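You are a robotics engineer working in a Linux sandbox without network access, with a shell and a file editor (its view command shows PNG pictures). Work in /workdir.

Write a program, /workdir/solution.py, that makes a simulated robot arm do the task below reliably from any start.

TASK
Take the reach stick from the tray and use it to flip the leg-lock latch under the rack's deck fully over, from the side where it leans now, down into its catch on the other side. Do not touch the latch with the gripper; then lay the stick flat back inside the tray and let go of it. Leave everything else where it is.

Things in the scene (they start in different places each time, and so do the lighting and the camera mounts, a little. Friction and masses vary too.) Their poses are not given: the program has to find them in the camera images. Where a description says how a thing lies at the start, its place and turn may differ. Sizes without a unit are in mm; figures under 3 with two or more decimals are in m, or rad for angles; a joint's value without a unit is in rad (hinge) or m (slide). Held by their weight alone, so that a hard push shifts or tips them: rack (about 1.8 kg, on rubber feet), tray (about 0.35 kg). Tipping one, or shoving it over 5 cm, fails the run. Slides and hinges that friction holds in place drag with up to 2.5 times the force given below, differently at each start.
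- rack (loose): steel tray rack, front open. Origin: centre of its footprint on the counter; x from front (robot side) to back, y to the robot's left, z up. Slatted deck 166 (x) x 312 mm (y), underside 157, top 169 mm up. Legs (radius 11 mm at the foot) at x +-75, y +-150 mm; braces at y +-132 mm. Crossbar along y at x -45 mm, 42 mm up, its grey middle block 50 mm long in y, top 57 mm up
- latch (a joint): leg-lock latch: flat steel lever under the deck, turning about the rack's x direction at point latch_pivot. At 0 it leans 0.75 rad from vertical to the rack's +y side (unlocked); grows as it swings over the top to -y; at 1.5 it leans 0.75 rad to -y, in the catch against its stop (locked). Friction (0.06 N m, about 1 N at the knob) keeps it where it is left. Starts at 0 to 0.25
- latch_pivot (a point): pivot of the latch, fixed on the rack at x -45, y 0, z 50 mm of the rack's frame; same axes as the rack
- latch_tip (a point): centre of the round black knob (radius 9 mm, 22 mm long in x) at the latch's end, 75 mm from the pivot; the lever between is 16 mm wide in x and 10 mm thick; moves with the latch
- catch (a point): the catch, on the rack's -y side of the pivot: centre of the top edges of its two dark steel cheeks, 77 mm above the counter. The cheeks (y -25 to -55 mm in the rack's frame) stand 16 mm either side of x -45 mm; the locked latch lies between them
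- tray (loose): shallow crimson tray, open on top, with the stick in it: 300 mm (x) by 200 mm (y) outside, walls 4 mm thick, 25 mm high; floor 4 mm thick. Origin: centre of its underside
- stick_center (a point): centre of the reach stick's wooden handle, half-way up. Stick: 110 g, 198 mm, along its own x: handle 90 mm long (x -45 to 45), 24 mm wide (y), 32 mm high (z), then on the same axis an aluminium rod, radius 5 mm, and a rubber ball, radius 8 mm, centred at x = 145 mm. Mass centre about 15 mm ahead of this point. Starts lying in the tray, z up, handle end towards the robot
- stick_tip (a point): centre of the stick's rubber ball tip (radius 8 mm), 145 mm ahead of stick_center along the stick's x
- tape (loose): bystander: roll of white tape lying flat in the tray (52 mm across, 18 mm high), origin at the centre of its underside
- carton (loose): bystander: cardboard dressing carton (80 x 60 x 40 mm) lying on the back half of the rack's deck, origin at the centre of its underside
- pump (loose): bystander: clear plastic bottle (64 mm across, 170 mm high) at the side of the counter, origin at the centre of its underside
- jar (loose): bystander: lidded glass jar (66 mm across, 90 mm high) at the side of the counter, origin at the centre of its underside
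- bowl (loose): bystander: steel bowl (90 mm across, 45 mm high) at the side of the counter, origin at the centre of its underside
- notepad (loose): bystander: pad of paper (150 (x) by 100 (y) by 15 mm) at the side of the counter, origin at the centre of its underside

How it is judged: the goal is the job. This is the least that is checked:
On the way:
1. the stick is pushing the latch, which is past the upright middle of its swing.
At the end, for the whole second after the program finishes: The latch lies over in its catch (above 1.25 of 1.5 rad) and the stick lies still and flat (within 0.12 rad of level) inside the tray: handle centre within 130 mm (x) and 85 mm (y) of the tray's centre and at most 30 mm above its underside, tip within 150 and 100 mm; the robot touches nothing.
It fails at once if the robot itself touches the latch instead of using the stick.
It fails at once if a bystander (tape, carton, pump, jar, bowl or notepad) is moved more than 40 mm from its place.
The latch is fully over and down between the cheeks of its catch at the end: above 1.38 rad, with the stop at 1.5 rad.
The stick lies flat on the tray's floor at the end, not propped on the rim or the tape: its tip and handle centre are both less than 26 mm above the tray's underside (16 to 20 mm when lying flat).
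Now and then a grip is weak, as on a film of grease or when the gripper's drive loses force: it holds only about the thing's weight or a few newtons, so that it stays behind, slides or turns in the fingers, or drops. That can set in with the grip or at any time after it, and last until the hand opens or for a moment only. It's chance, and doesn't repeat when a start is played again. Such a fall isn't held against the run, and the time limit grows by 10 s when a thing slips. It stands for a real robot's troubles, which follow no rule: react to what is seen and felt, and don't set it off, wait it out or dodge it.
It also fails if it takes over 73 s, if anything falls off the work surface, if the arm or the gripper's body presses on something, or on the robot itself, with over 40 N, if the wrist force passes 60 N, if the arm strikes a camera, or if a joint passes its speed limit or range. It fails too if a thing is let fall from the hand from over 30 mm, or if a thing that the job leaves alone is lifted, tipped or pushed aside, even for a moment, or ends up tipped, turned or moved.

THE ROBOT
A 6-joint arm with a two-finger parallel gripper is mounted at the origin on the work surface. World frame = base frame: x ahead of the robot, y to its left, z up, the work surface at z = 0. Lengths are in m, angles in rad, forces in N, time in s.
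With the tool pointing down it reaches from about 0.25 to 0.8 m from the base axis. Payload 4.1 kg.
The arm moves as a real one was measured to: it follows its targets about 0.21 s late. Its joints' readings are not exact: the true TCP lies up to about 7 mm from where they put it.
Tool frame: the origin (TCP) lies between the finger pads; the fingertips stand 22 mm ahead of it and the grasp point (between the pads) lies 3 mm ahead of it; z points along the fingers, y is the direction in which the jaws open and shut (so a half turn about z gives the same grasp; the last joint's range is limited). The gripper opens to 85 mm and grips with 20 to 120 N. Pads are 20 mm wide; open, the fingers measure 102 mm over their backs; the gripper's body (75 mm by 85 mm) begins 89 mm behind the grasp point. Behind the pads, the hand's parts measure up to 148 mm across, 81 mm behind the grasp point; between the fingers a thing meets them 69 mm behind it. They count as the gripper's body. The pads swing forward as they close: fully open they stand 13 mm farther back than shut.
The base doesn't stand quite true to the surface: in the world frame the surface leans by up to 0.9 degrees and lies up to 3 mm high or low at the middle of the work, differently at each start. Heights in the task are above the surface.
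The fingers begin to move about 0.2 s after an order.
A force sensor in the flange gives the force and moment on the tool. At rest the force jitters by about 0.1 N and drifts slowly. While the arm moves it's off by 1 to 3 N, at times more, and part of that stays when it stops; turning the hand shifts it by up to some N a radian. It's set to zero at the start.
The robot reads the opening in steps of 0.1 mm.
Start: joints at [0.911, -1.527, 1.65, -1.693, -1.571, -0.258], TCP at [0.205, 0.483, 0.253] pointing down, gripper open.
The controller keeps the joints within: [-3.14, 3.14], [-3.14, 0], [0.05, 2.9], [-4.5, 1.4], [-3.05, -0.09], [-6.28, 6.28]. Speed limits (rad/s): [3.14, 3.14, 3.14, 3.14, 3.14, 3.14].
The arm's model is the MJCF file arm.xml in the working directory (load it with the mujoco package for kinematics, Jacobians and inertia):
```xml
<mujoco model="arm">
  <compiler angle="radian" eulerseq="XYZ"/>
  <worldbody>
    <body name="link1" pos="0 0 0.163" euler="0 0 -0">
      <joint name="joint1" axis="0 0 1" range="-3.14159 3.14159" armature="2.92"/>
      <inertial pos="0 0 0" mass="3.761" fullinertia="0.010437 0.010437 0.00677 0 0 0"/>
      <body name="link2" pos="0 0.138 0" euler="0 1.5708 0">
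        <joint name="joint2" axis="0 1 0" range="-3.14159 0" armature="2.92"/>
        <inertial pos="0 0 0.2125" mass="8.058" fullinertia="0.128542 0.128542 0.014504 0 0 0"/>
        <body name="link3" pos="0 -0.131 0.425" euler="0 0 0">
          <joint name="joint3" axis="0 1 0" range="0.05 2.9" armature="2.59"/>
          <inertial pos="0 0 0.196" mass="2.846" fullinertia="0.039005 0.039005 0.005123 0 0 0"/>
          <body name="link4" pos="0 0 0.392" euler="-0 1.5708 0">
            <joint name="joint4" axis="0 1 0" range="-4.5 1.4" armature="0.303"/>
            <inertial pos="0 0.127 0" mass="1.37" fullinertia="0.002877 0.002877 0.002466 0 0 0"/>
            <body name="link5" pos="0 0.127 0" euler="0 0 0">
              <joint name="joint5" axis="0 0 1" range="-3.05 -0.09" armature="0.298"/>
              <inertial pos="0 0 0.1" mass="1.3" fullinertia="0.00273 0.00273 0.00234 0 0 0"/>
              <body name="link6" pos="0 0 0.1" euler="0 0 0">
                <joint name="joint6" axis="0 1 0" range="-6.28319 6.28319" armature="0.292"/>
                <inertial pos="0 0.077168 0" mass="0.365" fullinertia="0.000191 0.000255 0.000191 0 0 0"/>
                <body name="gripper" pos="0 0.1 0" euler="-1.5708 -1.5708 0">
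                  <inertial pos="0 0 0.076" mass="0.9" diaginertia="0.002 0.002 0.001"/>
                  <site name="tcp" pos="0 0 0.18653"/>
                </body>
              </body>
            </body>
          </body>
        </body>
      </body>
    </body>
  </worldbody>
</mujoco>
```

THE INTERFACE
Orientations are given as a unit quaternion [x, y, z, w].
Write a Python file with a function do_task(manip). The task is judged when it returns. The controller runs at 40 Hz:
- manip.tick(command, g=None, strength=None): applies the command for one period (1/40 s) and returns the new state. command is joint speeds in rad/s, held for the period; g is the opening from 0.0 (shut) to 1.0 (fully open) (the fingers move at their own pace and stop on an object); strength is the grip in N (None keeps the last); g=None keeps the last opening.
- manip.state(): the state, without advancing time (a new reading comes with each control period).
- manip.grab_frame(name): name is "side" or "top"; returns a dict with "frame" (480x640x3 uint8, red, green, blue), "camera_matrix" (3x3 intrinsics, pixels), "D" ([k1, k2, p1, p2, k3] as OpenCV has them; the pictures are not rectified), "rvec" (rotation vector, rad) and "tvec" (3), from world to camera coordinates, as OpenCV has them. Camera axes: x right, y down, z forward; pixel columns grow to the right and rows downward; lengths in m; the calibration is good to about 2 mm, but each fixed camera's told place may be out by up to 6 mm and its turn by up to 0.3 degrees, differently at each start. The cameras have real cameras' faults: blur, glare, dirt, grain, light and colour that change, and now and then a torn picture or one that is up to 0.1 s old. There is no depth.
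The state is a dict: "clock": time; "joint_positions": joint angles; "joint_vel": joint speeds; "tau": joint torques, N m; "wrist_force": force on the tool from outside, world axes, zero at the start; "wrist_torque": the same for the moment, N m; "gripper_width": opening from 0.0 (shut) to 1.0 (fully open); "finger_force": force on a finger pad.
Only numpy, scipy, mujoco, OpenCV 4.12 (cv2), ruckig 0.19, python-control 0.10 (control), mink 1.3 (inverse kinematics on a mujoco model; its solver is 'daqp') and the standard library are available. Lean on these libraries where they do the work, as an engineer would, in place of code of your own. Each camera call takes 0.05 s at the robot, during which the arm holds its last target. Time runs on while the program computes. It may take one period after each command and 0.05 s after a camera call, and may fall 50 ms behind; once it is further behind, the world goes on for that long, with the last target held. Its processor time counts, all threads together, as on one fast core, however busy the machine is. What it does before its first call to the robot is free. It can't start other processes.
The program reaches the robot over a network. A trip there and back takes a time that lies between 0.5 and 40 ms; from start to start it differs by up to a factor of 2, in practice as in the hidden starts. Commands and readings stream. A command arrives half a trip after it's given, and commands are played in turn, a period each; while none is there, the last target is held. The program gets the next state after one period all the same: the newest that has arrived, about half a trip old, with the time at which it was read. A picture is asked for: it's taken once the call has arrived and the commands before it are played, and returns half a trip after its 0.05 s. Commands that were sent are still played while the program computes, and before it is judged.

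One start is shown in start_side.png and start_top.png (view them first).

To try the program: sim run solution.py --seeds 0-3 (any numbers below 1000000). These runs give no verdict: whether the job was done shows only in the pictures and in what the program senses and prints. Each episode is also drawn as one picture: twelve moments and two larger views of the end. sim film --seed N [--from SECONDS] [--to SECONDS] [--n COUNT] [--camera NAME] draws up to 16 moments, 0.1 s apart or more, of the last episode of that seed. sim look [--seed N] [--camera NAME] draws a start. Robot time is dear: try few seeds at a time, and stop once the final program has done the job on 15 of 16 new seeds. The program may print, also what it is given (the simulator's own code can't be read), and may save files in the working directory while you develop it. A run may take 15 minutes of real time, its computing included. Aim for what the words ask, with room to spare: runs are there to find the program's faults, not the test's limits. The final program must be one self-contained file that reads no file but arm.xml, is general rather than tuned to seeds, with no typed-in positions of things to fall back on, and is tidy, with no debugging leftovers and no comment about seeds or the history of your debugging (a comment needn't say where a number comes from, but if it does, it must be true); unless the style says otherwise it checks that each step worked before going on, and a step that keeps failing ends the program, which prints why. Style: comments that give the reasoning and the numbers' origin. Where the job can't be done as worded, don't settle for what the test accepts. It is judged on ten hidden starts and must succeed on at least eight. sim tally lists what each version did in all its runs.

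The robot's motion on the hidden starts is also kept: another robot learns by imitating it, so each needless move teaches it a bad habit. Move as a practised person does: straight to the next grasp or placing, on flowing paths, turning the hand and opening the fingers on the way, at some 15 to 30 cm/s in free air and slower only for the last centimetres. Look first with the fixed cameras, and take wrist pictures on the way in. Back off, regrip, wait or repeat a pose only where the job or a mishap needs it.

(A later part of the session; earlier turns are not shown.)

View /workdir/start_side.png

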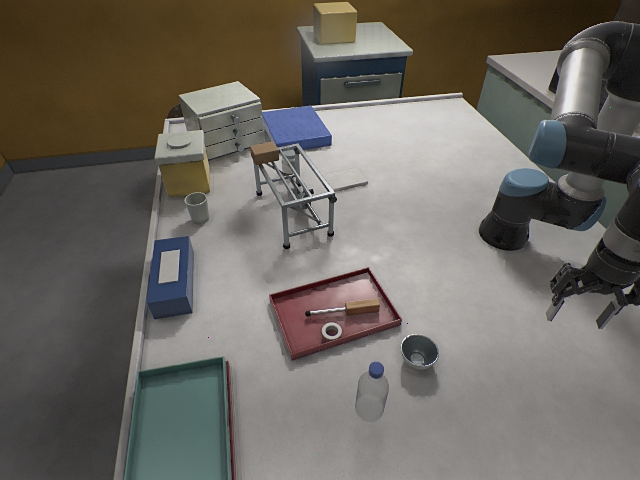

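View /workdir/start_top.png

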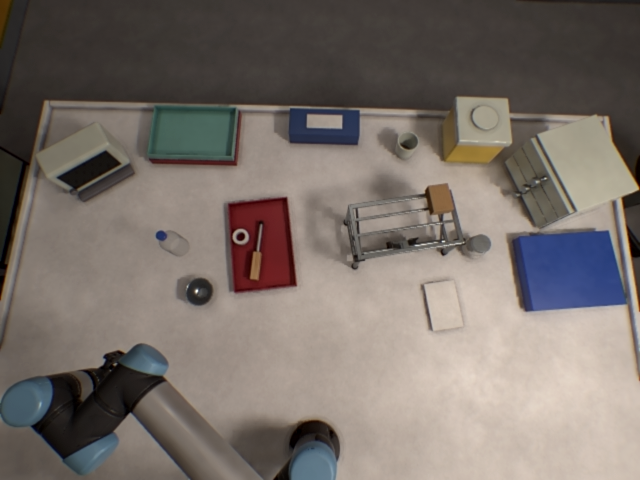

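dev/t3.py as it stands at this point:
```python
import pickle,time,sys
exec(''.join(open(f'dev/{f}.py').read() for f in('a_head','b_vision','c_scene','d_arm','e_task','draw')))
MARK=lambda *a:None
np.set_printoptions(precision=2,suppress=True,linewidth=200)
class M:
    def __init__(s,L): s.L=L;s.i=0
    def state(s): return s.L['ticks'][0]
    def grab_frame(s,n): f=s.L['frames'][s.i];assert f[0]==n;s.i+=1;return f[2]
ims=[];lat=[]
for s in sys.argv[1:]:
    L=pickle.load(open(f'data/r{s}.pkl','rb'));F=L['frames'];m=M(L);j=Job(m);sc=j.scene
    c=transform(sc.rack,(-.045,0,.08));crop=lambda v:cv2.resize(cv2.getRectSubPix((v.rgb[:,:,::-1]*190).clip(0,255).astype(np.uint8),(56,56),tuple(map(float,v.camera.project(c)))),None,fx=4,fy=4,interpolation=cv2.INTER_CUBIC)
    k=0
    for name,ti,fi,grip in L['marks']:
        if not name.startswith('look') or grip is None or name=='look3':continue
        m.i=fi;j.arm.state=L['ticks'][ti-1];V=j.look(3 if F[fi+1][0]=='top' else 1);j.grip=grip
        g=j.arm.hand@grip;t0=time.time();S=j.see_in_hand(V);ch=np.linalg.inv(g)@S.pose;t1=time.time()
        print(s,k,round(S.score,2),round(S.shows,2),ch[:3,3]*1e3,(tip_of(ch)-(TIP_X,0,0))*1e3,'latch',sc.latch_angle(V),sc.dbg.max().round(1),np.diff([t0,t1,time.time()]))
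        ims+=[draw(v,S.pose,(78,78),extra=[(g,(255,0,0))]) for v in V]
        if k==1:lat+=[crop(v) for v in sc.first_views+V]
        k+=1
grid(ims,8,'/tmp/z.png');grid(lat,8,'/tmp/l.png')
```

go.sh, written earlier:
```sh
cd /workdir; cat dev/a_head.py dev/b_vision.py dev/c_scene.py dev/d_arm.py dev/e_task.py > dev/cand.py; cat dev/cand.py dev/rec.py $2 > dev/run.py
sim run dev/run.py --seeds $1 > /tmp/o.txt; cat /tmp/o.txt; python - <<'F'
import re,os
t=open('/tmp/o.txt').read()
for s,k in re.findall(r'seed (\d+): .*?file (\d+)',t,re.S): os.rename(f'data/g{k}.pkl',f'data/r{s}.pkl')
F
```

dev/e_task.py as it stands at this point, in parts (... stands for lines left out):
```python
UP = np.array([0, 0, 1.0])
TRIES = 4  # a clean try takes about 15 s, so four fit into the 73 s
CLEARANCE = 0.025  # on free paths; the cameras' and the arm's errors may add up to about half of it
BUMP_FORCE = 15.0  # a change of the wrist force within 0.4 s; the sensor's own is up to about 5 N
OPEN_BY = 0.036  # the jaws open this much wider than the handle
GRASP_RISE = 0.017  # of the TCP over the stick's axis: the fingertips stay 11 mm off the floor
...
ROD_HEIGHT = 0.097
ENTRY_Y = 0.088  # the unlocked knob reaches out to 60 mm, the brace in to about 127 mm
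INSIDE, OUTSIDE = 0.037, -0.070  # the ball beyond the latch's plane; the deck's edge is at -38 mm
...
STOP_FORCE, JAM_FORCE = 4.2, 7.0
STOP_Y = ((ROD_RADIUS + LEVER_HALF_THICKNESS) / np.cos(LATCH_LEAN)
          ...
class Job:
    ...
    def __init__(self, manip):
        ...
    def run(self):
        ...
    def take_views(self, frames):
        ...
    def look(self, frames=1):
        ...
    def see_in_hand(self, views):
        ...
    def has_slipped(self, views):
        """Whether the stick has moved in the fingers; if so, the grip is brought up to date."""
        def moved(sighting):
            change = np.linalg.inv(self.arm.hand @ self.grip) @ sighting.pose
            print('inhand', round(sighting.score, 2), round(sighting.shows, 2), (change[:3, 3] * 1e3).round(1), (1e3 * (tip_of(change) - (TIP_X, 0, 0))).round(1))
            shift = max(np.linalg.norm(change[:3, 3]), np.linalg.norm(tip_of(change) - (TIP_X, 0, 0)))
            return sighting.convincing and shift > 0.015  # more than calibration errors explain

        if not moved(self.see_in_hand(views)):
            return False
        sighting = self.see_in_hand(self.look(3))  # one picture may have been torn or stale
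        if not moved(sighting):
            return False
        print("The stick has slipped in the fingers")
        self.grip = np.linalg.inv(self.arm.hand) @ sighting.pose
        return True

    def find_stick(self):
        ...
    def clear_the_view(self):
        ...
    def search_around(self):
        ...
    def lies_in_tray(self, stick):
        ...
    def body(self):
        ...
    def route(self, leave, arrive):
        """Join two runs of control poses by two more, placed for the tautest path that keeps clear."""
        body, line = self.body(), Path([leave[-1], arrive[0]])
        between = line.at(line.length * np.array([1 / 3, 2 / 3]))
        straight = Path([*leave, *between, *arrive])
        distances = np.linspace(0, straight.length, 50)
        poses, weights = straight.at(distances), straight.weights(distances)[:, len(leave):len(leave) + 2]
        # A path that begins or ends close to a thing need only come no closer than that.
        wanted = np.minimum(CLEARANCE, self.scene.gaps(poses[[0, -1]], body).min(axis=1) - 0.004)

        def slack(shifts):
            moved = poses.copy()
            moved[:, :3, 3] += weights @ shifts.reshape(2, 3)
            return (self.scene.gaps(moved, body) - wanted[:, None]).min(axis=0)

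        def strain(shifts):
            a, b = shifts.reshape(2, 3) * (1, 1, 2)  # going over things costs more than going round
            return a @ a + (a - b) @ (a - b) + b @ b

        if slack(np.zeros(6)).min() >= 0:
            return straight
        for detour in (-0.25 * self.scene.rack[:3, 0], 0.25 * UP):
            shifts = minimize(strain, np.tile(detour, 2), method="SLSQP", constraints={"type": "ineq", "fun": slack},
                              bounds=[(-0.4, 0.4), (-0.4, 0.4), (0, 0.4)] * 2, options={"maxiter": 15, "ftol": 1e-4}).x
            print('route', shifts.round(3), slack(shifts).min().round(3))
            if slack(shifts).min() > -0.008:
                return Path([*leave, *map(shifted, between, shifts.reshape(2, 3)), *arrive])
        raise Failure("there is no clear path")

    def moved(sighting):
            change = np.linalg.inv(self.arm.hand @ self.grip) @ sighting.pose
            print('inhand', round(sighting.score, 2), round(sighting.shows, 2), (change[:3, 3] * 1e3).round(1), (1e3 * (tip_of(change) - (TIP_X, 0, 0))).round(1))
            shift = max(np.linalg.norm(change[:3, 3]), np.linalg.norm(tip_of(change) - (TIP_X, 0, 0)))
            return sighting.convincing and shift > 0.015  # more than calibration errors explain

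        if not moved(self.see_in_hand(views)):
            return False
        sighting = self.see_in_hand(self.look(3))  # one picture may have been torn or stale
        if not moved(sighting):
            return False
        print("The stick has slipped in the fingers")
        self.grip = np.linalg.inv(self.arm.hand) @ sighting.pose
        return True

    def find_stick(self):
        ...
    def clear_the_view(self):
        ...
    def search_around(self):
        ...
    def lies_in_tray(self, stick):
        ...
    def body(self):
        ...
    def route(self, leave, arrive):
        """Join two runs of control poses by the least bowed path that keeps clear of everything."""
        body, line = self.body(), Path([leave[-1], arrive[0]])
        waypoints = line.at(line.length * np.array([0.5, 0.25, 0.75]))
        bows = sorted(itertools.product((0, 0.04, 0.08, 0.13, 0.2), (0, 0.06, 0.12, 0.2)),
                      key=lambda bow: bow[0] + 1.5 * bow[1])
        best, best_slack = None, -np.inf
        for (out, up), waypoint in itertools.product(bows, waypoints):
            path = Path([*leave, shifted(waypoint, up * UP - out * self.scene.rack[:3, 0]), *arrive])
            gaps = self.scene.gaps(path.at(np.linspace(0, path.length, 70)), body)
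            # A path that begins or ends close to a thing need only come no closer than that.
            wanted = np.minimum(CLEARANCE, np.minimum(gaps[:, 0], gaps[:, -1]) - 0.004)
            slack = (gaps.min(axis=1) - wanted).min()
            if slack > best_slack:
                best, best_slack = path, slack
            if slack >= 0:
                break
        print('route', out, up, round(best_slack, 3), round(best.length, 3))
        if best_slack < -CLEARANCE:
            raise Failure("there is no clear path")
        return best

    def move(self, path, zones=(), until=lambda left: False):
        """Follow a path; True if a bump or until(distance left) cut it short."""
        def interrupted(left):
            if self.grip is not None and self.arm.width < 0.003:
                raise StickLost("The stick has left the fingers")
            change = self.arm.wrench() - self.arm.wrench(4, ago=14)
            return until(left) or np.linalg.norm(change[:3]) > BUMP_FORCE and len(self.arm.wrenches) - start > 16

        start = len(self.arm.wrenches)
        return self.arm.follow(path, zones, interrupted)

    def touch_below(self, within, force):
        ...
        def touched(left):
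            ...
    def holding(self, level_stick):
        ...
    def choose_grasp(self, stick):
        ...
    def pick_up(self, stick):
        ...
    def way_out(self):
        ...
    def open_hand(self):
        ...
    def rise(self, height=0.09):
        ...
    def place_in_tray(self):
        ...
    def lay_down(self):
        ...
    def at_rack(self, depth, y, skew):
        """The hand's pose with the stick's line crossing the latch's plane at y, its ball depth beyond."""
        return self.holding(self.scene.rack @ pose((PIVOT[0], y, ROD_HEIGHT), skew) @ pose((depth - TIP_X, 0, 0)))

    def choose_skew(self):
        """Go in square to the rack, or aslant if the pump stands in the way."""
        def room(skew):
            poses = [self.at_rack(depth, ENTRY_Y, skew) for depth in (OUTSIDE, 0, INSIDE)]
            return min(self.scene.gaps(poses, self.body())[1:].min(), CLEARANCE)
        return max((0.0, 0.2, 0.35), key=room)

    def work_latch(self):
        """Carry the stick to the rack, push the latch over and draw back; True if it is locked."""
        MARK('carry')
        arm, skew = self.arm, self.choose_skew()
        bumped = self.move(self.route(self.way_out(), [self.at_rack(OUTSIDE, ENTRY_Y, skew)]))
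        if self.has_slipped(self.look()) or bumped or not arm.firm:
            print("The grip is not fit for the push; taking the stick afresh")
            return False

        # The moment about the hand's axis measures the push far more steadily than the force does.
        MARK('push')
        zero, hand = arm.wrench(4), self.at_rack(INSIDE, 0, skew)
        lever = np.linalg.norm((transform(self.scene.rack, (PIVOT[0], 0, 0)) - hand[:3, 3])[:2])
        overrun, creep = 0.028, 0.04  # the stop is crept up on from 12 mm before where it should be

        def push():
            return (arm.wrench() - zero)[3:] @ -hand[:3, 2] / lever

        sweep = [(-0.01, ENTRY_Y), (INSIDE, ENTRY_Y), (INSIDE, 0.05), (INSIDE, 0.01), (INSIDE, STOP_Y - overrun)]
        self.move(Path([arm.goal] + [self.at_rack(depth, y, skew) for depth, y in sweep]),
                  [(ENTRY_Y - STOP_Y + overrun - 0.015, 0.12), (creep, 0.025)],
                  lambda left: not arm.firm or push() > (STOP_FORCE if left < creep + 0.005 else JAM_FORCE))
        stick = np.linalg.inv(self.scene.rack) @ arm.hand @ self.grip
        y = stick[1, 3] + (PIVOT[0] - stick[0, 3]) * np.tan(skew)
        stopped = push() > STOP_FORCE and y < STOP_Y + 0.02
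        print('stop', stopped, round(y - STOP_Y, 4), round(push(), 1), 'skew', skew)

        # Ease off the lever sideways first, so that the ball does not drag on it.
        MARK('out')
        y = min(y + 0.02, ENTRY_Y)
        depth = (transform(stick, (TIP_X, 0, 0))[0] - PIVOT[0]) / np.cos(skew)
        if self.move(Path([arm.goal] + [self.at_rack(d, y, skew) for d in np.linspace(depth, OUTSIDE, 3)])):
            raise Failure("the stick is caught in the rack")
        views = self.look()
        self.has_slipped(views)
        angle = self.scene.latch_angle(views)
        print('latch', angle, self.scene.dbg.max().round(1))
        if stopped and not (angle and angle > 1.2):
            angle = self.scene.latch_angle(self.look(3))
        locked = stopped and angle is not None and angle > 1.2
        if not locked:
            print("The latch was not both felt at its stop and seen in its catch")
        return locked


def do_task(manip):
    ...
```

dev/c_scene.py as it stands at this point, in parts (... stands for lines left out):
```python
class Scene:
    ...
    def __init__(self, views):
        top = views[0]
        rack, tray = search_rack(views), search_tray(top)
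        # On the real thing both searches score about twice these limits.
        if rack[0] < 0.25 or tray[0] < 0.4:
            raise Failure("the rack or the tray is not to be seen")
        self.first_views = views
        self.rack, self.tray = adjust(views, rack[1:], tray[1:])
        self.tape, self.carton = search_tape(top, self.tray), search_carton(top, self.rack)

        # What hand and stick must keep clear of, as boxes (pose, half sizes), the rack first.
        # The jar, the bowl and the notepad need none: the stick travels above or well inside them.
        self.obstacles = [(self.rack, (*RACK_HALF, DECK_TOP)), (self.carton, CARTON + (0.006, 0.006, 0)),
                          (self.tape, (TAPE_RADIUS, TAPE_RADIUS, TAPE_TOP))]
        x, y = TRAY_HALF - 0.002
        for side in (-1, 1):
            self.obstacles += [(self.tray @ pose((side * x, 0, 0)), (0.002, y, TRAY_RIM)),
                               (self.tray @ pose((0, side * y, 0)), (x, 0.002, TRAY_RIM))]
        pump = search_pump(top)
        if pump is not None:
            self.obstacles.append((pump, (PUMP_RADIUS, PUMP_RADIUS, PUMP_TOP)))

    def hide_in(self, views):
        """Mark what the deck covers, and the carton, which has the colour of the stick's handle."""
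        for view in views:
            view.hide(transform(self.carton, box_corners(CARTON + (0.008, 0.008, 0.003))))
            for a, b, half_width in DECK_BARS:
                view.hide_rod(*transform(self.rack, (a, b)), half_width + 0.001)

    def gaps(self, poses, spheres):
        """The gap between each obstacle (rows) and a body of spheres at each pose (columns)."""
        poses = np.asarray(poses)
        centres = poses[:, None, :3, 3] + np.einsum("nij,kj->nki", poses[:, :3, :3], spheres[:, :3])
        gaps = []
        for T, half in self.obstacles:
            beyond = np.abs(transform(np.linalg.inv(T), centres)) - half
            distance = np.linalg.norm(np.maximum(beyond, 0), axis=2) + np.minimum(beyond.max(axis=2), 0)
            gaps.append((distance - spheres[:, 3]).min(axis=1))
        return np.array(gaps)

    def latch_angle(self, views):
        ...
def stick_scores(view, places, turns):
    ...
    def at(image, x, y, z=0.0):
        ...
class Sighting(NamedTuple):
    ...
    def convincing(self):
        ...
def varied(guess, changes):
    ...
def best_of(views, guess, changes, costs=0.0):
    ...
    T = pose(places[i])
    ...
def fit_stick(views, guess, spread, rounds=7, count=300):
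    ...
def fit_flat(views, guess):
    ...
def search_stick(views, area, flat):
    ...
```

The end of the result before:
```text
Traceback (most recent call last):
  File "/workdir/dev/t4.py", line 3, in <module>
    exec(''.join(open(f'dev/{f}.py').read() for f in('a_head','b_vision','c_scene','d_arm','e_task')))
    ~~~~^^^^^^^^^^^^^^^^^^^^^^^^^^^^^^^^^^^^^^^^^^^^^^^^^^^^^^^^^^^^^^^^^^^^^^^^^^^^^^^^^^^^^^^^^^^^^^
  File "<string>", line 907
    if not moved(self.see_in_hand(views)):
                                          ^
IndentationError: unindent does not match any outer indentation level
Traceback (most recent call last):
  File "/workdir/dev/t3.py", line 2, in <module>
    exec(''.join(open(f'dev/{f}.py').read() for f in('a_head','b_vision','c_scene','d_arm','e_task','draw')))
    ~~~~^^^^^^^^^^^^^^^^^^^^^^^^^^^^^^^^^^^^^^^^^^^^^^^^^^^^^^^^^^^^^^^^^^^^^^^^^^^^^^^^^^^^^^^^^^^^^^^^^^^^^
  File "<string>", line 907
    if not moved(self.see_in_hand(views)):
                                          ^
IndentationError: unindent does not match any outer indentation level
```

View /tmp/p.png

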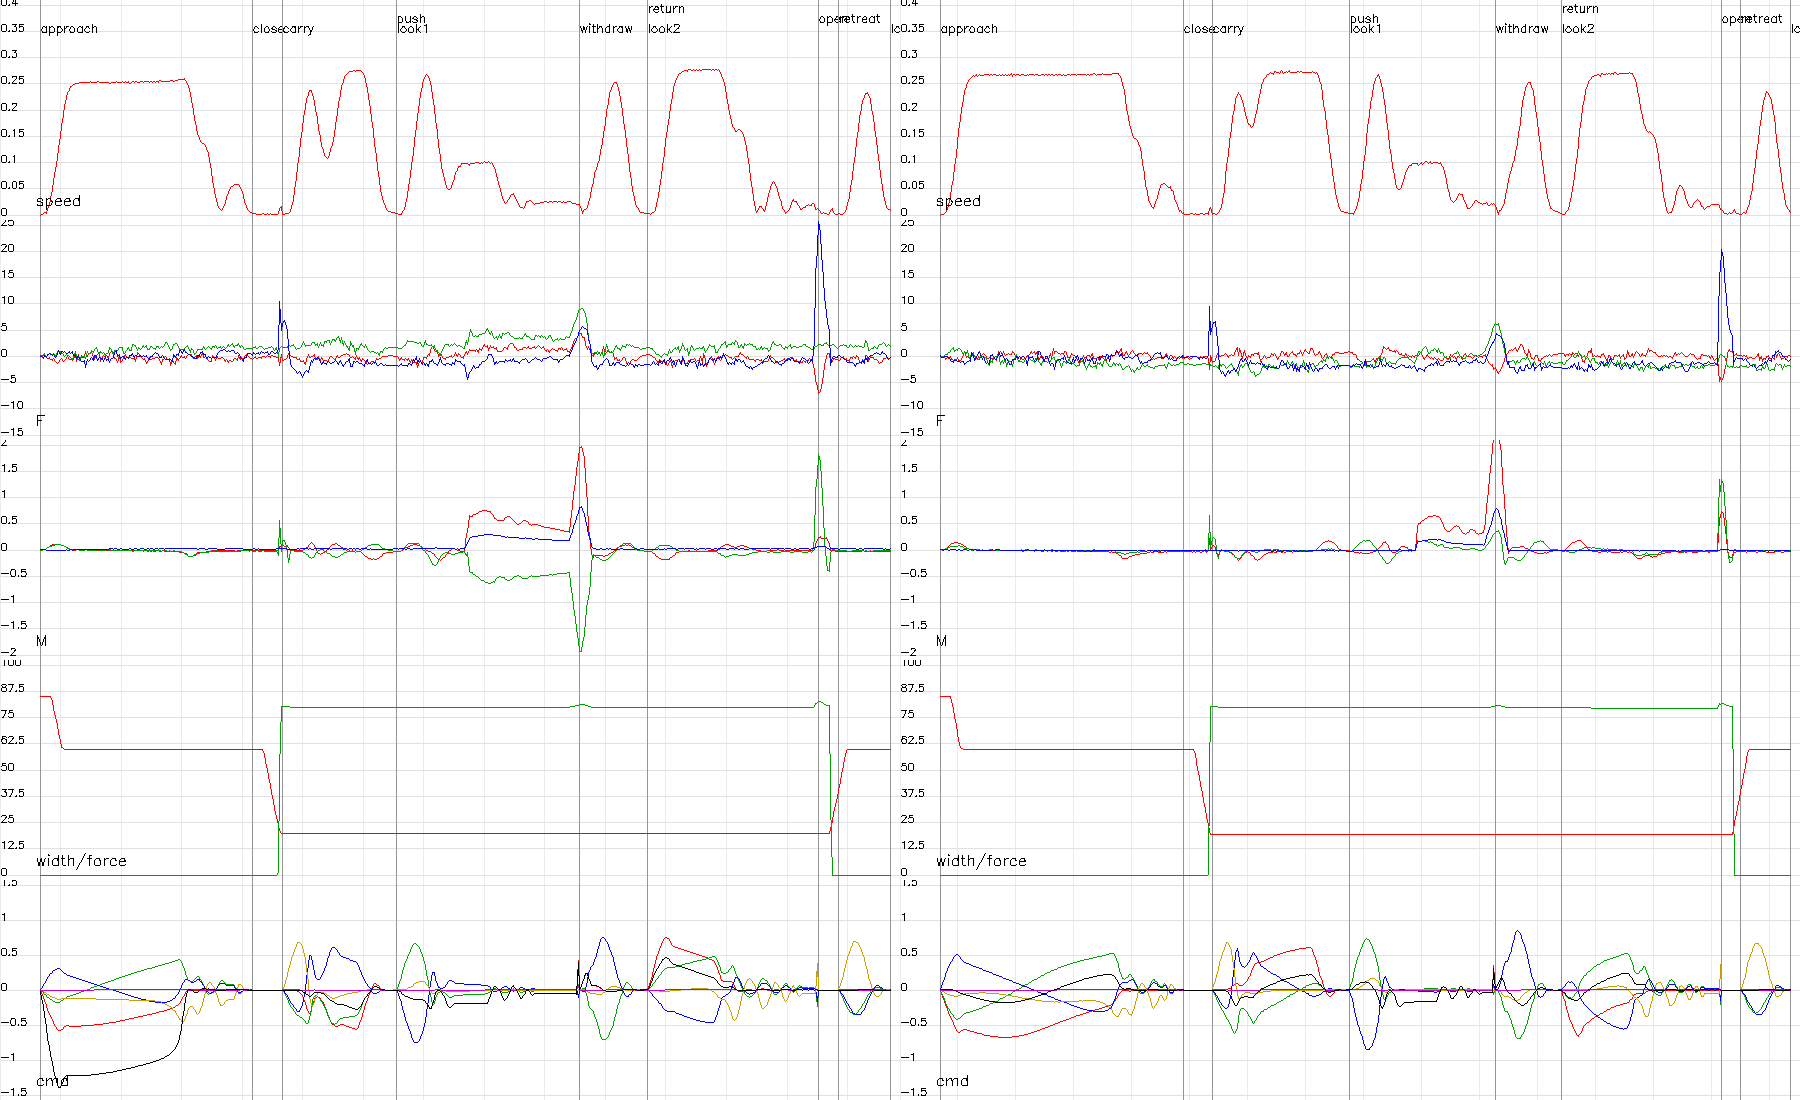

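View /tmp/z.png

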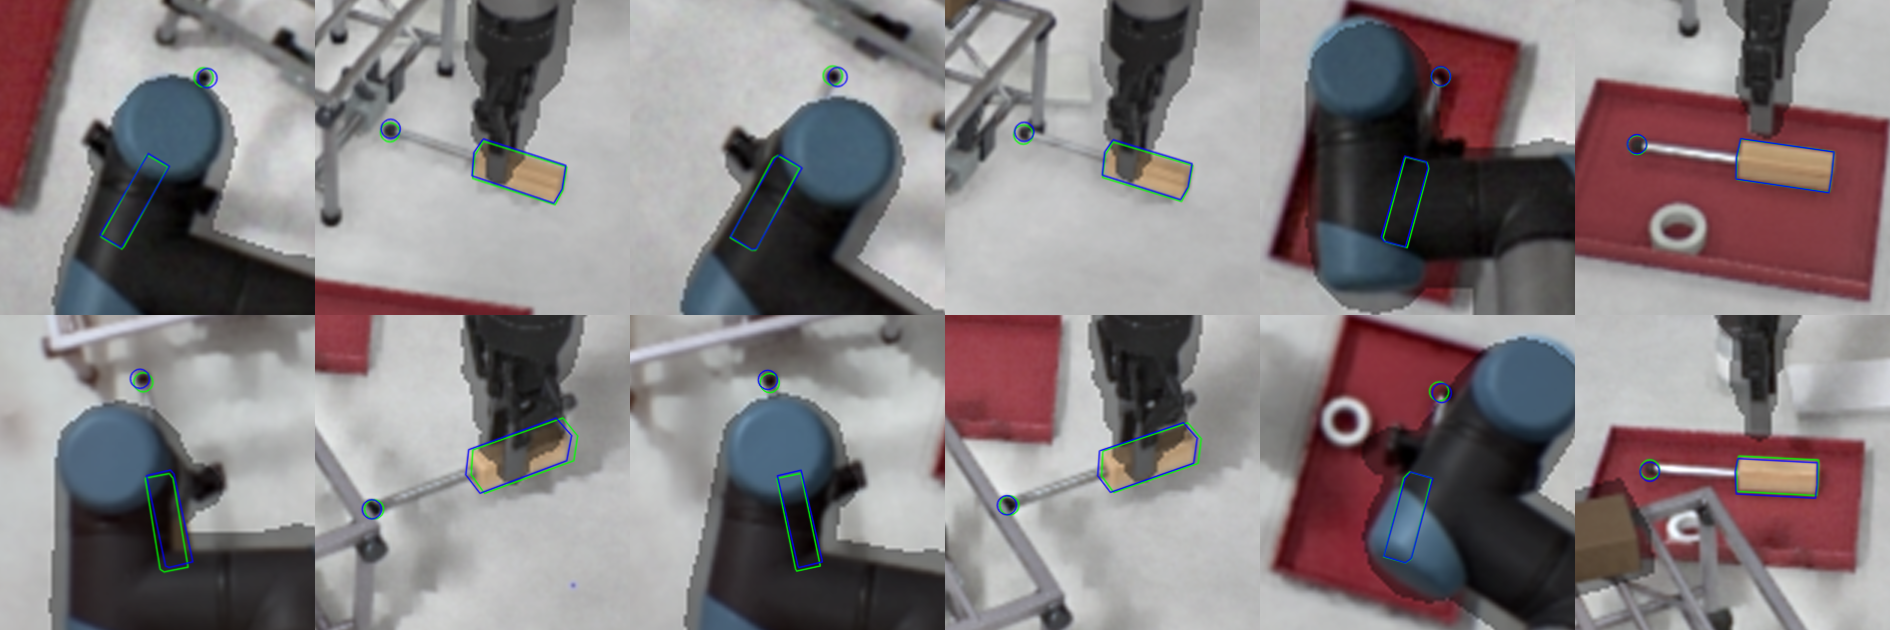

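```bash
cd /workdir; python - <<'E'
s=open('dev/e_task.py').read()
a=s.index('raise Failure("there is no clear path")\n\n')+len('raise Failure("there is no clear path")\n\n')
b=s.index('    def move(self')
open('dev/e_task.py','w').write(s[:a]+s[b:])
E
grep -c "def " dev/e_task.py; grep -n "def route\|def find_stick" dev/e_task.py; python dev/t4.py && python dev/t3.py 0 1 2 3 11
```

View /tmp/p.png

View /tmp/z.png

```text
33
102:    def find_stick(self):
143:    def route(self, leave, arrive):
0 0.0 [0.003 0.004 0.002] [np.float64(0.59), np.float64(0.3), np.float64(0.39)]
route [-0.004 -0.     0.    -0.006 -0.001  0.   ] -0.0
route [-0.    -0.003  0.     0.001 -0.003  0.   ] 0.0
1 0.0 [0.002 0.045 0.048] [np.float64(0.81), np.float64(0.4), np.float64(0.34)]
2 0.0 [0.002 0.003 0.002] [np.float64(0.72), np.float64(0.28), np.float64(0.37)]
route [-0.002  0.     0.    -0.004  0.002  0.   ] 0.001
route [-0.01  -0.004  0.    -0.008 -0.003  0.   ] 0.0
3 0.0 [0.002 0.044 0.041] [np.float64(0.92), np.float64(0.44), np.float64(0.39)]
route [-0.006  0.009  0.003 -0.011  0.012  0.004] 0.001
route [-0.026  0.023  0.002 -0.03   0.019  0.002] 0.0
4 0.0 [0.002 0.035 0.039] [np.float64(0.7), np.float64(0.32), np.float64(0.4)]
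route [-0.003  0.001  0.002 -0.004  0.     0.003] 0.0
route [-0.14   0.002  0.    -0.169  0.003  0.   ] 0.0
route [-0.148  0.014  0.    -0.107  0.01   0.   ] 0.0
5 0.0 [0.037 0.034 0.046] [np.float64(0.92), np.float64(0.68), np.float64(0.63)]
route [-0.034  0.013  0.    -0.047  0.018  0.   ] 0.0
route [-0.061  0.033  0.    -0.058  0.031  0.   ] 0.0
6 0.0 [0.002 0.057 0.053] [np.float64(0.69), np.float64(0.31), np.float64(0.44)]
route [-0.169 -0.006  0.    -0.239 -0.031  0.   ] 0.0
route [-0.189 -0.013  0.    -0.134 -0.007  0.   ] 0.0
7 0.35 [0.002 0.112 0.053] [np.float64(0.9), np.float64(0.71), np.float64(0.62)]
route [-0.054  0.015  0.    -0.087  0.024  0.001] 0.0
route [-0.106  0.068  0.    -0.079  0.05   0.   ] 0.0
8 0.0 [0.002 0.042 0.039] [np.float64(0.73), np.float64(0.46), np.float64(0.57)]
route [-0.047 -0.019  0.    -0.043 -0.019  0.001] 0.0
route [-0.051 -0.014  0.    -0.039 -0.011  0.   ] 0.0
9 0.0 [0.002 0.054 0.061] [np.float64(0.88), np.float64(0.58), np.float64(0.5)]
route [-0.022  0.013  0.002 -0.032  0.017  0.001] 0.0
route [-0.051  0.024  0.    -0.043  0.021  0.001] 0.0
10 0.0 [0.003 0.052 0.054] [np.float64(0.72), np.float64(0.32), np.float64(0.43)]
route [-0.036  0.012  0.001 -0.058  0.019  0.   ] 0.0
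route [-0.08   0.04   0.    -0.065  0.032  0.   ] 0.0
11 0.0 [0.002 0.045 0.038] [np.float64(0.7), np.float64(0.4), np.float64(0.52)]
route [-0.041 -0.039  0.001 -0.048 -0.048  0.   ] -0.0
route [-0.053 -0.026  0.    -0.037 -0.022  0.   ] 0.0
12 0.0 [0.002 0.086 0.064] [np.float64(0.86), np.float64(0.54), np.float64(0.47)]
route [-0.076 -0.027  0.    -0.099 -0.027  0.   ] 0.0
route [-0.093 -0.017  0.001 -0.064 -0.013  0.002] 0.0
13 0.0 [0.002 0.041 0.053] [np.float64(0.88), np.float64(0.6), np.float64(0.53)]
0 0 0.92 1.3 [ 1.43 -3.7   3.59] [ 1.38 -3.95 -0.52] latch None -7.1 [0.07 0.01]
0 1 0.98 1.23 [ 0.56 -3.73  2.77] [ 0.55 -2.93  2.26] latch 1.5 7.7 [0.06 0.01]
1 0 0.82 1.07 [3.69 3.88 3.52] [ 3.47  4.79 -4.51] latch None -8.7 [0.06 0.01]
1 1 0.79 1.03 [ 4.13  0.39 -8.78] [ 3.97  4.85 -3.62] latch 1.4500000000000002 10.9 [0.07 0.01]
2 0 1.0 1.11 [-0.88 -0.31 -2.92] [-0.92  3.15 -2.1 ] latch None -6.2 [0.06 0.01]
2 1 0.98 1.23 [-1.34  0.73 -1.98] [-1.41  4.88 -0.19] latch 1.55 9.7 [0.06 0.01]
3 0 0.79 1.13 [-3.42  2.45 -0.15] [-3.54 -2.13 -3.86] latch None -5.4 [0.07 0.01]
3 1 0.85 1.1 [-2.89  1.46 -0.54] [-2.93 -1.04 -2.52] latch 1.5 14.2 [0.06 0.  ]
11 0 0.74 1.39 [ 1.94 -1.26 -0.3 ] [ 1.94 -1.85 -1.47] latch None -1.2 [0.06 0.01]
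11 1 1.0 1.44 [2.15 0.71 1.3 ] [2.15 0.54 2.48] latch 1.6500000000000001 3.9 [0.06 0.01]
```

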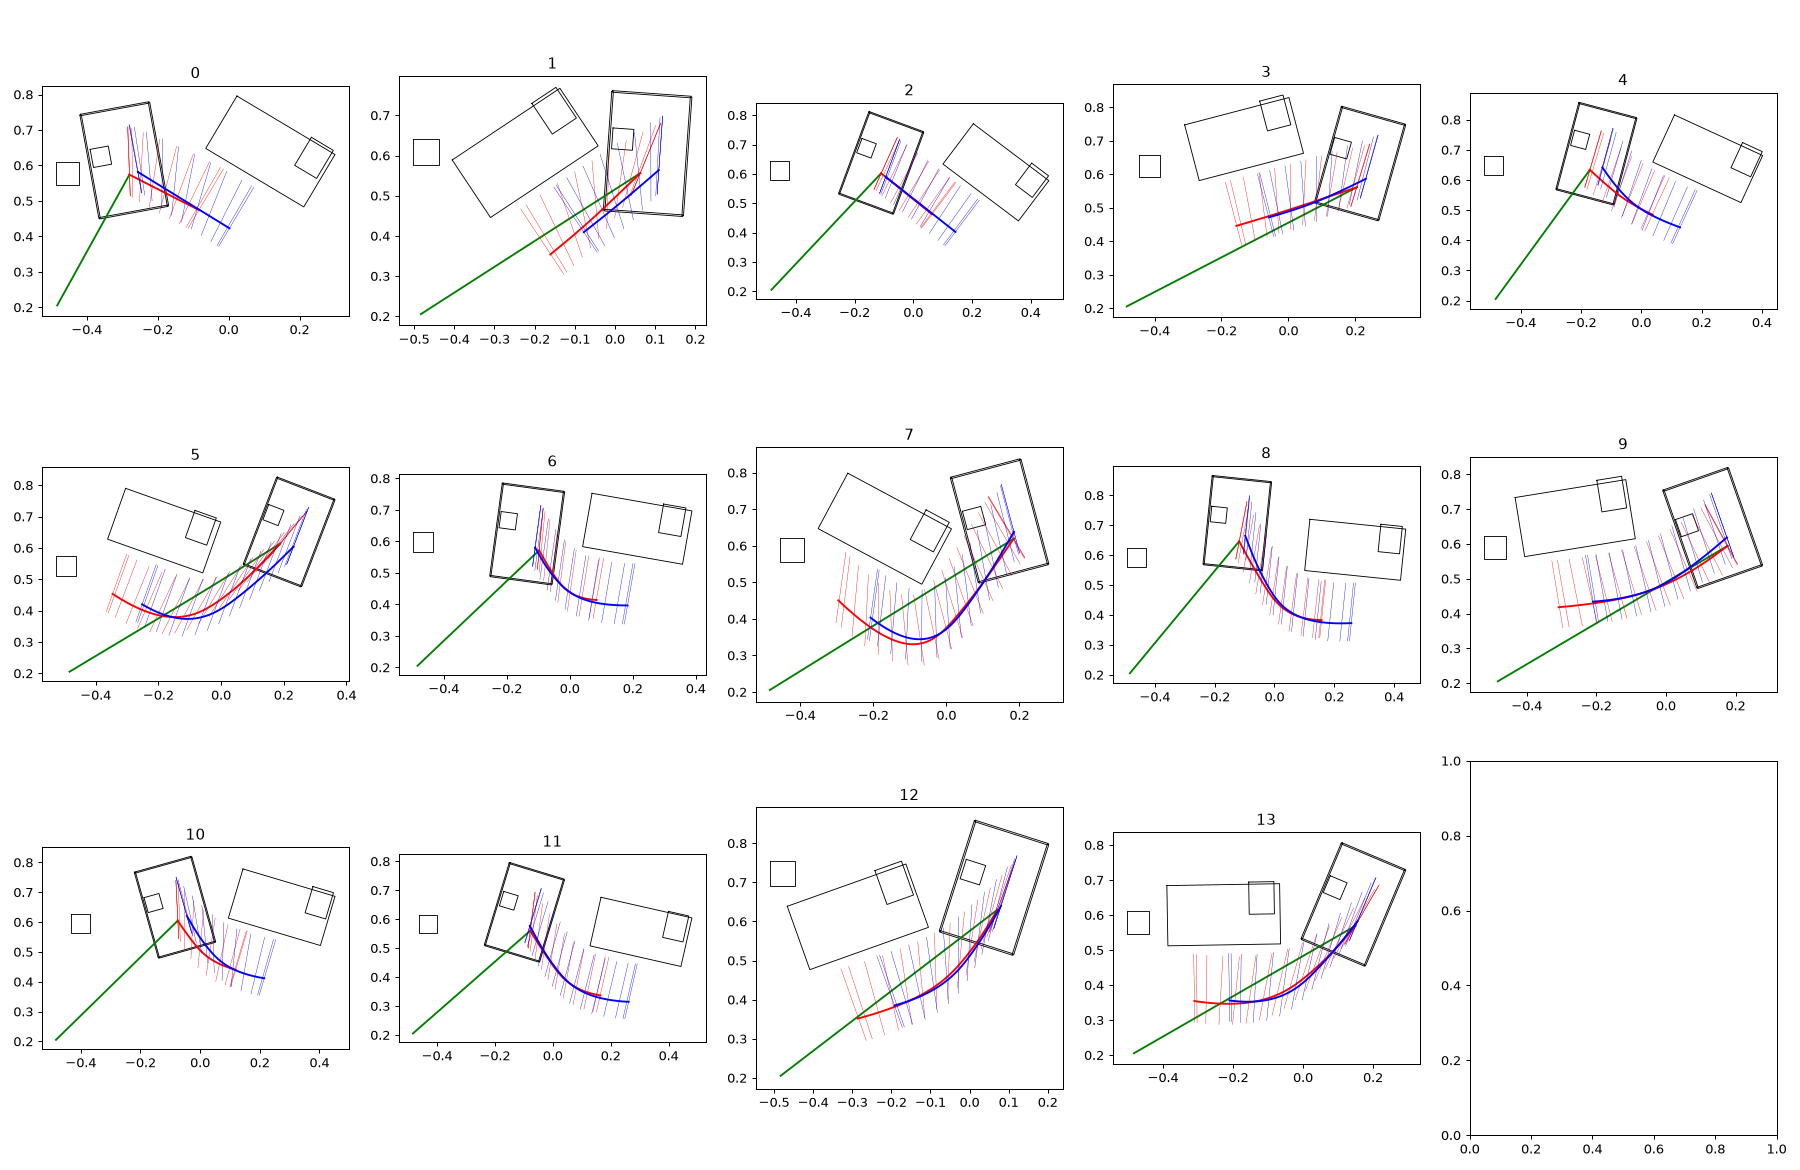

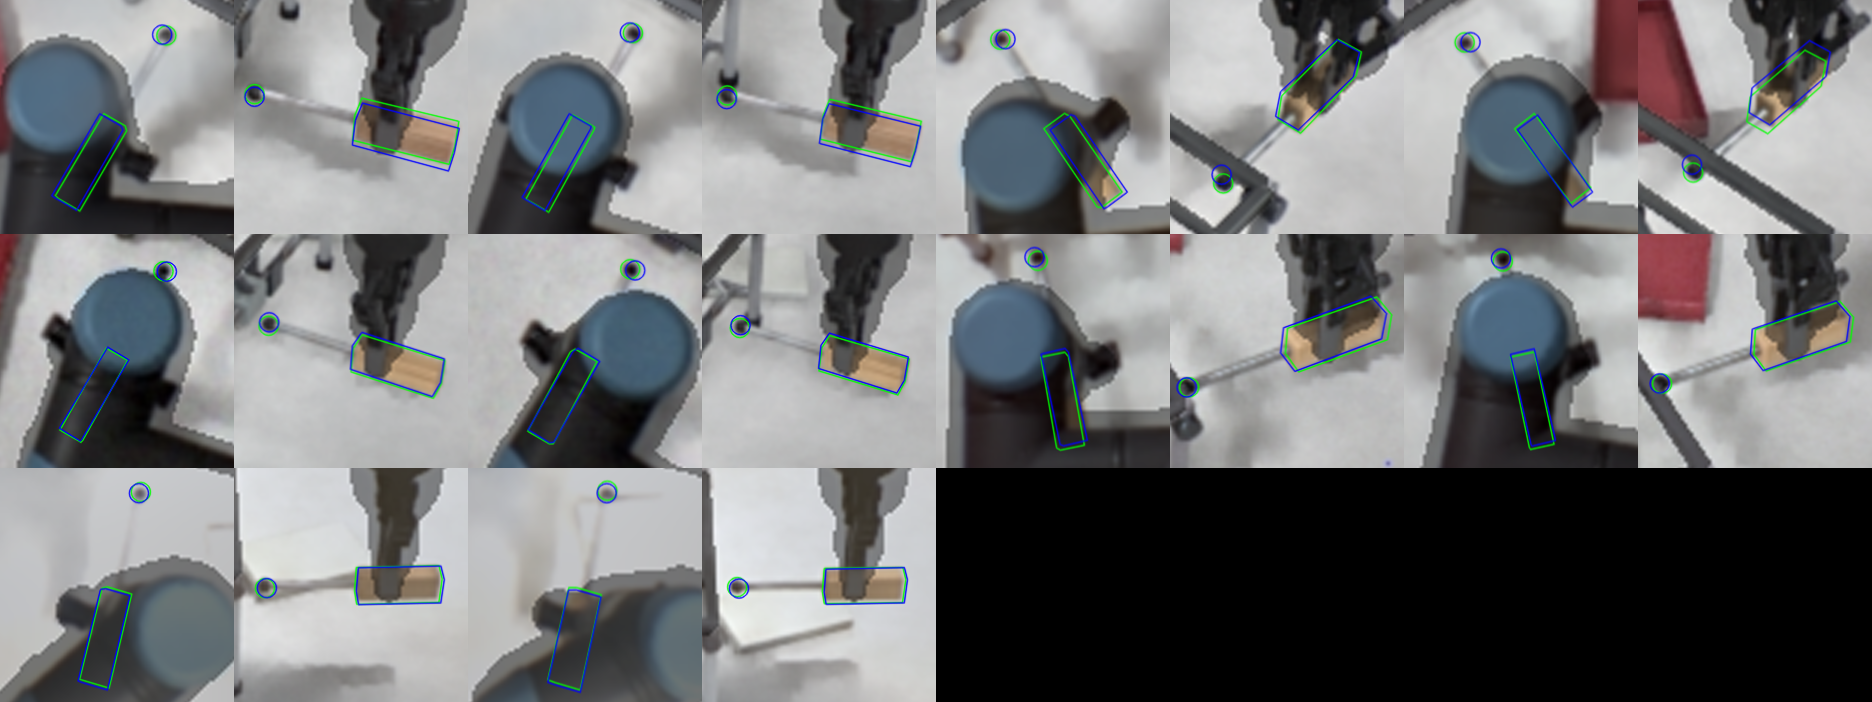

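```bash
cd /workdir; python - <<'E'
s=open('dev/e_task.py').read()
a=s.index('            change = np.linalg.inv(self.arm.hand @ self.grip)');b=s.index('        if not moved(self.see_in_hand')
s=s[:a]+'''            upright = pose(roll=-self.roll)
            change = np.linalg.inv(self.arm.hand @ self.grip @ upright) @ sighting.pose @ upright
            along, _, up = tip_of(change) - (TIP_X, 0, 0)
            print('inhand', round(sighting.score, 2), round(sighting.shows, 2), (change[:3, 3] * 1e3).round(1), (1e3 * (tip_of(change) - (TIP_X, 0, 0))).round(1))
            # With a sound grip the ball is seen within about 6 mm of its place, the tilt within 0.1 rad.
            return sighting.convincing and (np.hypot(along, up) > 0.013 or abs(change[2, 0]) > 0.2)

'''+s[b:]
s=s.replace('''        return self.holding(self.scene.rack @ pose((PIVOT[0], y, ROD_HEIGHT), skew) @ pose((depth - TIP_X, 0, 0)))''',
'''        depth -= 0.02 * skew  # aslant, the rod meets the lever's front edge and a finger nears the deck
        return self.holding(self.scene.rack @ pose((PIVOT[0], y, ROD_HEIGHT), skew) @ pose((depth - TIP_X, 0, 0)))''')
s=s.replace('''        return max((0.0, 0.2, 0.35), key=room)''','''
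        skew = max((0.0, 0.15, 0.3, 0.5), key=room)
        if room(skew) < 0:
            raise Failure("the way into the rack is blocked")
        return skew''')
s=s.replace("        depth = (transform(stick, (TIP_X, 0, 0))[0] - PIVOT[0]) / np.cos(skew)\n","        depth = (tip_of(stick)[0] - PIVOT[0]) / np.cos(skew) + 0.02 * skew\n")
open('dev/e_task.py','w').write(s)
s=open('dev/c_scene.py').read()
a=s.index('        # What hand and stick must');b=s.index('    def hide_in')
s=s[:a]+'''        # What hand and stick must keep clear of, the rack first: boxes (pose, half sizes) grown by
        # a radius.  The bowl and the notepad lie below the stick's way, and the jar beside it.
        self.obstacles = [(self.rack, (*RACK_HALF, DECK_TOP), 0), (self.carton, CARTON, 0.005),
                          (self.tape, (TAPE_RADIUS, TAPE_RADIUS, TAPE_TOP), 0)]
        x, y = TRAY_HALF - 0.002
        for side in (-1, 1):
            self.obstacles += [(self.tray @ pose((side * x, 0, 0)), (0.002, y, TRAY_RIM), 0),
                               (self.tray @ pose((0, side * y, 0)), (x, 0.002, TRAY_RIM), 0)]
        pump = search_pump(top)
        if pump is not None:
            self.obstacles.append((pump, (0, 0, PUMP_TOP - 0.02), PUMP_RADIUS))

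'''+s[b:]
s=s.replace('for T, half in self.obstacles:','for T, half, radius in self.obstacles:').replace('(distance - spheres[:, 3])','(distance - radius - spheres[:, 3])')
open('dev/c_scene.py','w').write(s)
E
bash dev/go.sh 4,5,7,12,14,15,16,17 | grep -v "route\|drawn\|file"; python dev/plot.py 7 14
```

View /tmp/p.png

```text
seed 4: ran (14.34 s, 0.57 s of it while the program computed)
  peaks (forces smoothed over 0.04 s; joint_speed as a share of its limit): {'wrist_N': 23.74, 'joint_speed': 0.22}
  printed:
    inhand 1.06 1.12 [-1.9 -3.7  0.4] [-1.9 -3.8  0.7]
    stop True 0.0054 5.5 skew 0.0
    inhand 1.04 1.13 [-1.4 -3.2 -4.4] [-1.4 -3.1 -5.3]
    latch 1.6 10.7
    touch True 0.0047
    lying 1.06 1.31 [ 0.9 -4.5  0. ] [ 0.9 -3.7  0. ]
    Done: the latch is in its catch and the stick lies in the tray.
seed 5: ran (17.48 s, 0.65 s of it while the program computed)
  peaks (forces smoothed over 0.04 s; joint_speed as a share of its limit): {'wrist_N': 12.95, 'joint_speed': 0.34}
  printed:
    inhand 1.16 1.39 [ 0.5 -1.7 -6.4] [  0.4  -4.6 -12. ]
    stop True 0.0079 5.3 skew 0.0
    inhand 1.2 1.39 [-1.6 -2.2 -5.9] [-1.6 -5.3 -8.1]
    latch 1.5 15.8
    touch True 0.0001
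    lying 0.86 1.0 [-2.3 -5.2  0. ] [-2.3 -4.3  0. ]
    Done: the latch is in its catch and the stick lies in the tray.
seed 7: ran (17.92 s, 0.81 s of it while the program computed)
  peaks (forces smoothed over 0.04 s; joint_speed as a share of its limit): {'wrist_N': 11.34, 'joint_speed': 0.37}
  printed:
    inhand 1.05 1.42 [4.1 2.6 0. ] [ 3.7 -2.7 -8.7]
    stop True 0.0048 5.4 skew 0.15
    inhand 1.14 1.41 [ 3.  -3.9 -6.8] [  2.9  -5.8 -11.2]
    latch 1.55 23.6
    touch True 0.0008
    lying 0.78 0.97 [ 0.8 -2.9  0. ] [ 0.8 -4.9  0. ]
    Done: the latch is in its catch and the stick lies in the tray.
seed 12: ran (16.7 s, 0.62 s of it while the program computed)
  peaks (forces smoothed over 0.04 s; joint_speed as a share of its limit): {'wrist_N': 15.06, 'joint_speed': 0.21}
  printed:
    inhand 0.71 0.95 [ 4.3 -0.  -8.5] [ 4.2  2.5 -2.4]
    stop True -0.007 5.5 skew 0.0
    inhand 0.64 0.96 [  2.6  -0.5 -11.4] [ 2.3  1.7 -1.7]
    latch 1.5 14.9
    touch True 0.0006
    lying 0.71 0.97 [0.9 1.5 0. ] [ 0.8 -2.   0. ]
    Done: the latch is in its catch and the stick lies in the tray.
seed 14: ran (14.87 s, 0.53 s of it while the program computed)
  peaks (forces smoothed over 0.04 s; joint_speed as a share of its limit): {'wrist_N': 13.31, 'joint_speed': 0.22}
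  printed:
    inhand 0.95 1.26 [ 0.4 -0.6 -1.2] [ 0.4 -0.4 -1.2]
    stop True 0.0035 5.5 skew 0.0
    inhand 1.02 1.35 [ 0.1 -0.7 -0.8] [ 0.1  0.1 -2.3]
    latch 1.6 8.1
    touch True 0.0007
    lying 0.59 0.97 [-2.5 -0.8  0. ] [-2.5  0.9  0. ]
    Done: the latch is in its catch and the stick lies in the tray.
seed 15: ran (14.85 s, 0.52 s of it while the program computed)
  peaks (forces smoothed over 0.04 s; joint_speed as a share of its limit): {'wrist_N': 16.16, 'joint_speed': 0.22}
  printed:
    inhand 0.79 1.16 [ 2.1 -1.2  0.1] [ 2.1 -0.8 -1.7]
    stop True -0.0034 5.2 skew 0.0
    inhand 0.84 1.29 [-0.2  2.8  1.6] [-0.2  2.1  1.9]
    latch 1.6500000000000001 5.5
    touch True 0.0005
    lying 0.77 1.0 [ 0.6 -0.7  0. ] [ 0.6 -3.4  0. ]
    Done: the latch is in its catch and the stick lies in the tray.
seed 16: ran (16.12 s, 0.62 s of it while the program computed)
  peaks (forces smoothed over 0.04 s; joint_speed as a share of its limit): {'wrist_N': 14.91, 'joint_speed': 0.23}
  printed:
    inhand 0.72 0.92 [ 1.6 -3.2  7. ] [ 1.1 -5.1 -4.2]
    stop True 0.0028 5.3 skew 0.0
    inhand 0.69 1.12 [ 5.6 -2.6 15.8] [  3.   -3.4 -11.5]
    latch 1.5 4.5
    touch True 0.0004
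    lying 0.98 1.34 [ 0.8 -7.7  0. ] [ 0.8 -6.5  0. ]
    Done: the latch is in its catch and the stick lies in the tray.
seed 17: ran (14.82 s, 0.59 s of it while the program computed)
  peaks (forces smoothed over 0.04 s; joint_speed as a share of its limit): {'wrist_N': 19.54, 'joint_speed': 0.21}
  printed:
    inhand 1.04 1.25 [-0.4 -3.3  0.6] [-0.4 -2.7  1. ]
    stop True -0.0065 6.1 skew 0.0
    inhand 1.09 1.33 [-2.  -0.9  2.6] [-2.  -1.9  2.3]
    latch 1.7000000000000002 7.7
    touch True -0.0003
    lying 0.81 1.2 [ 2.2 -2.1  0. ] [ 2.2 -1.7  0. ]
    Done: the latch is in its catch and the stick lies in the tray.
8 run
```

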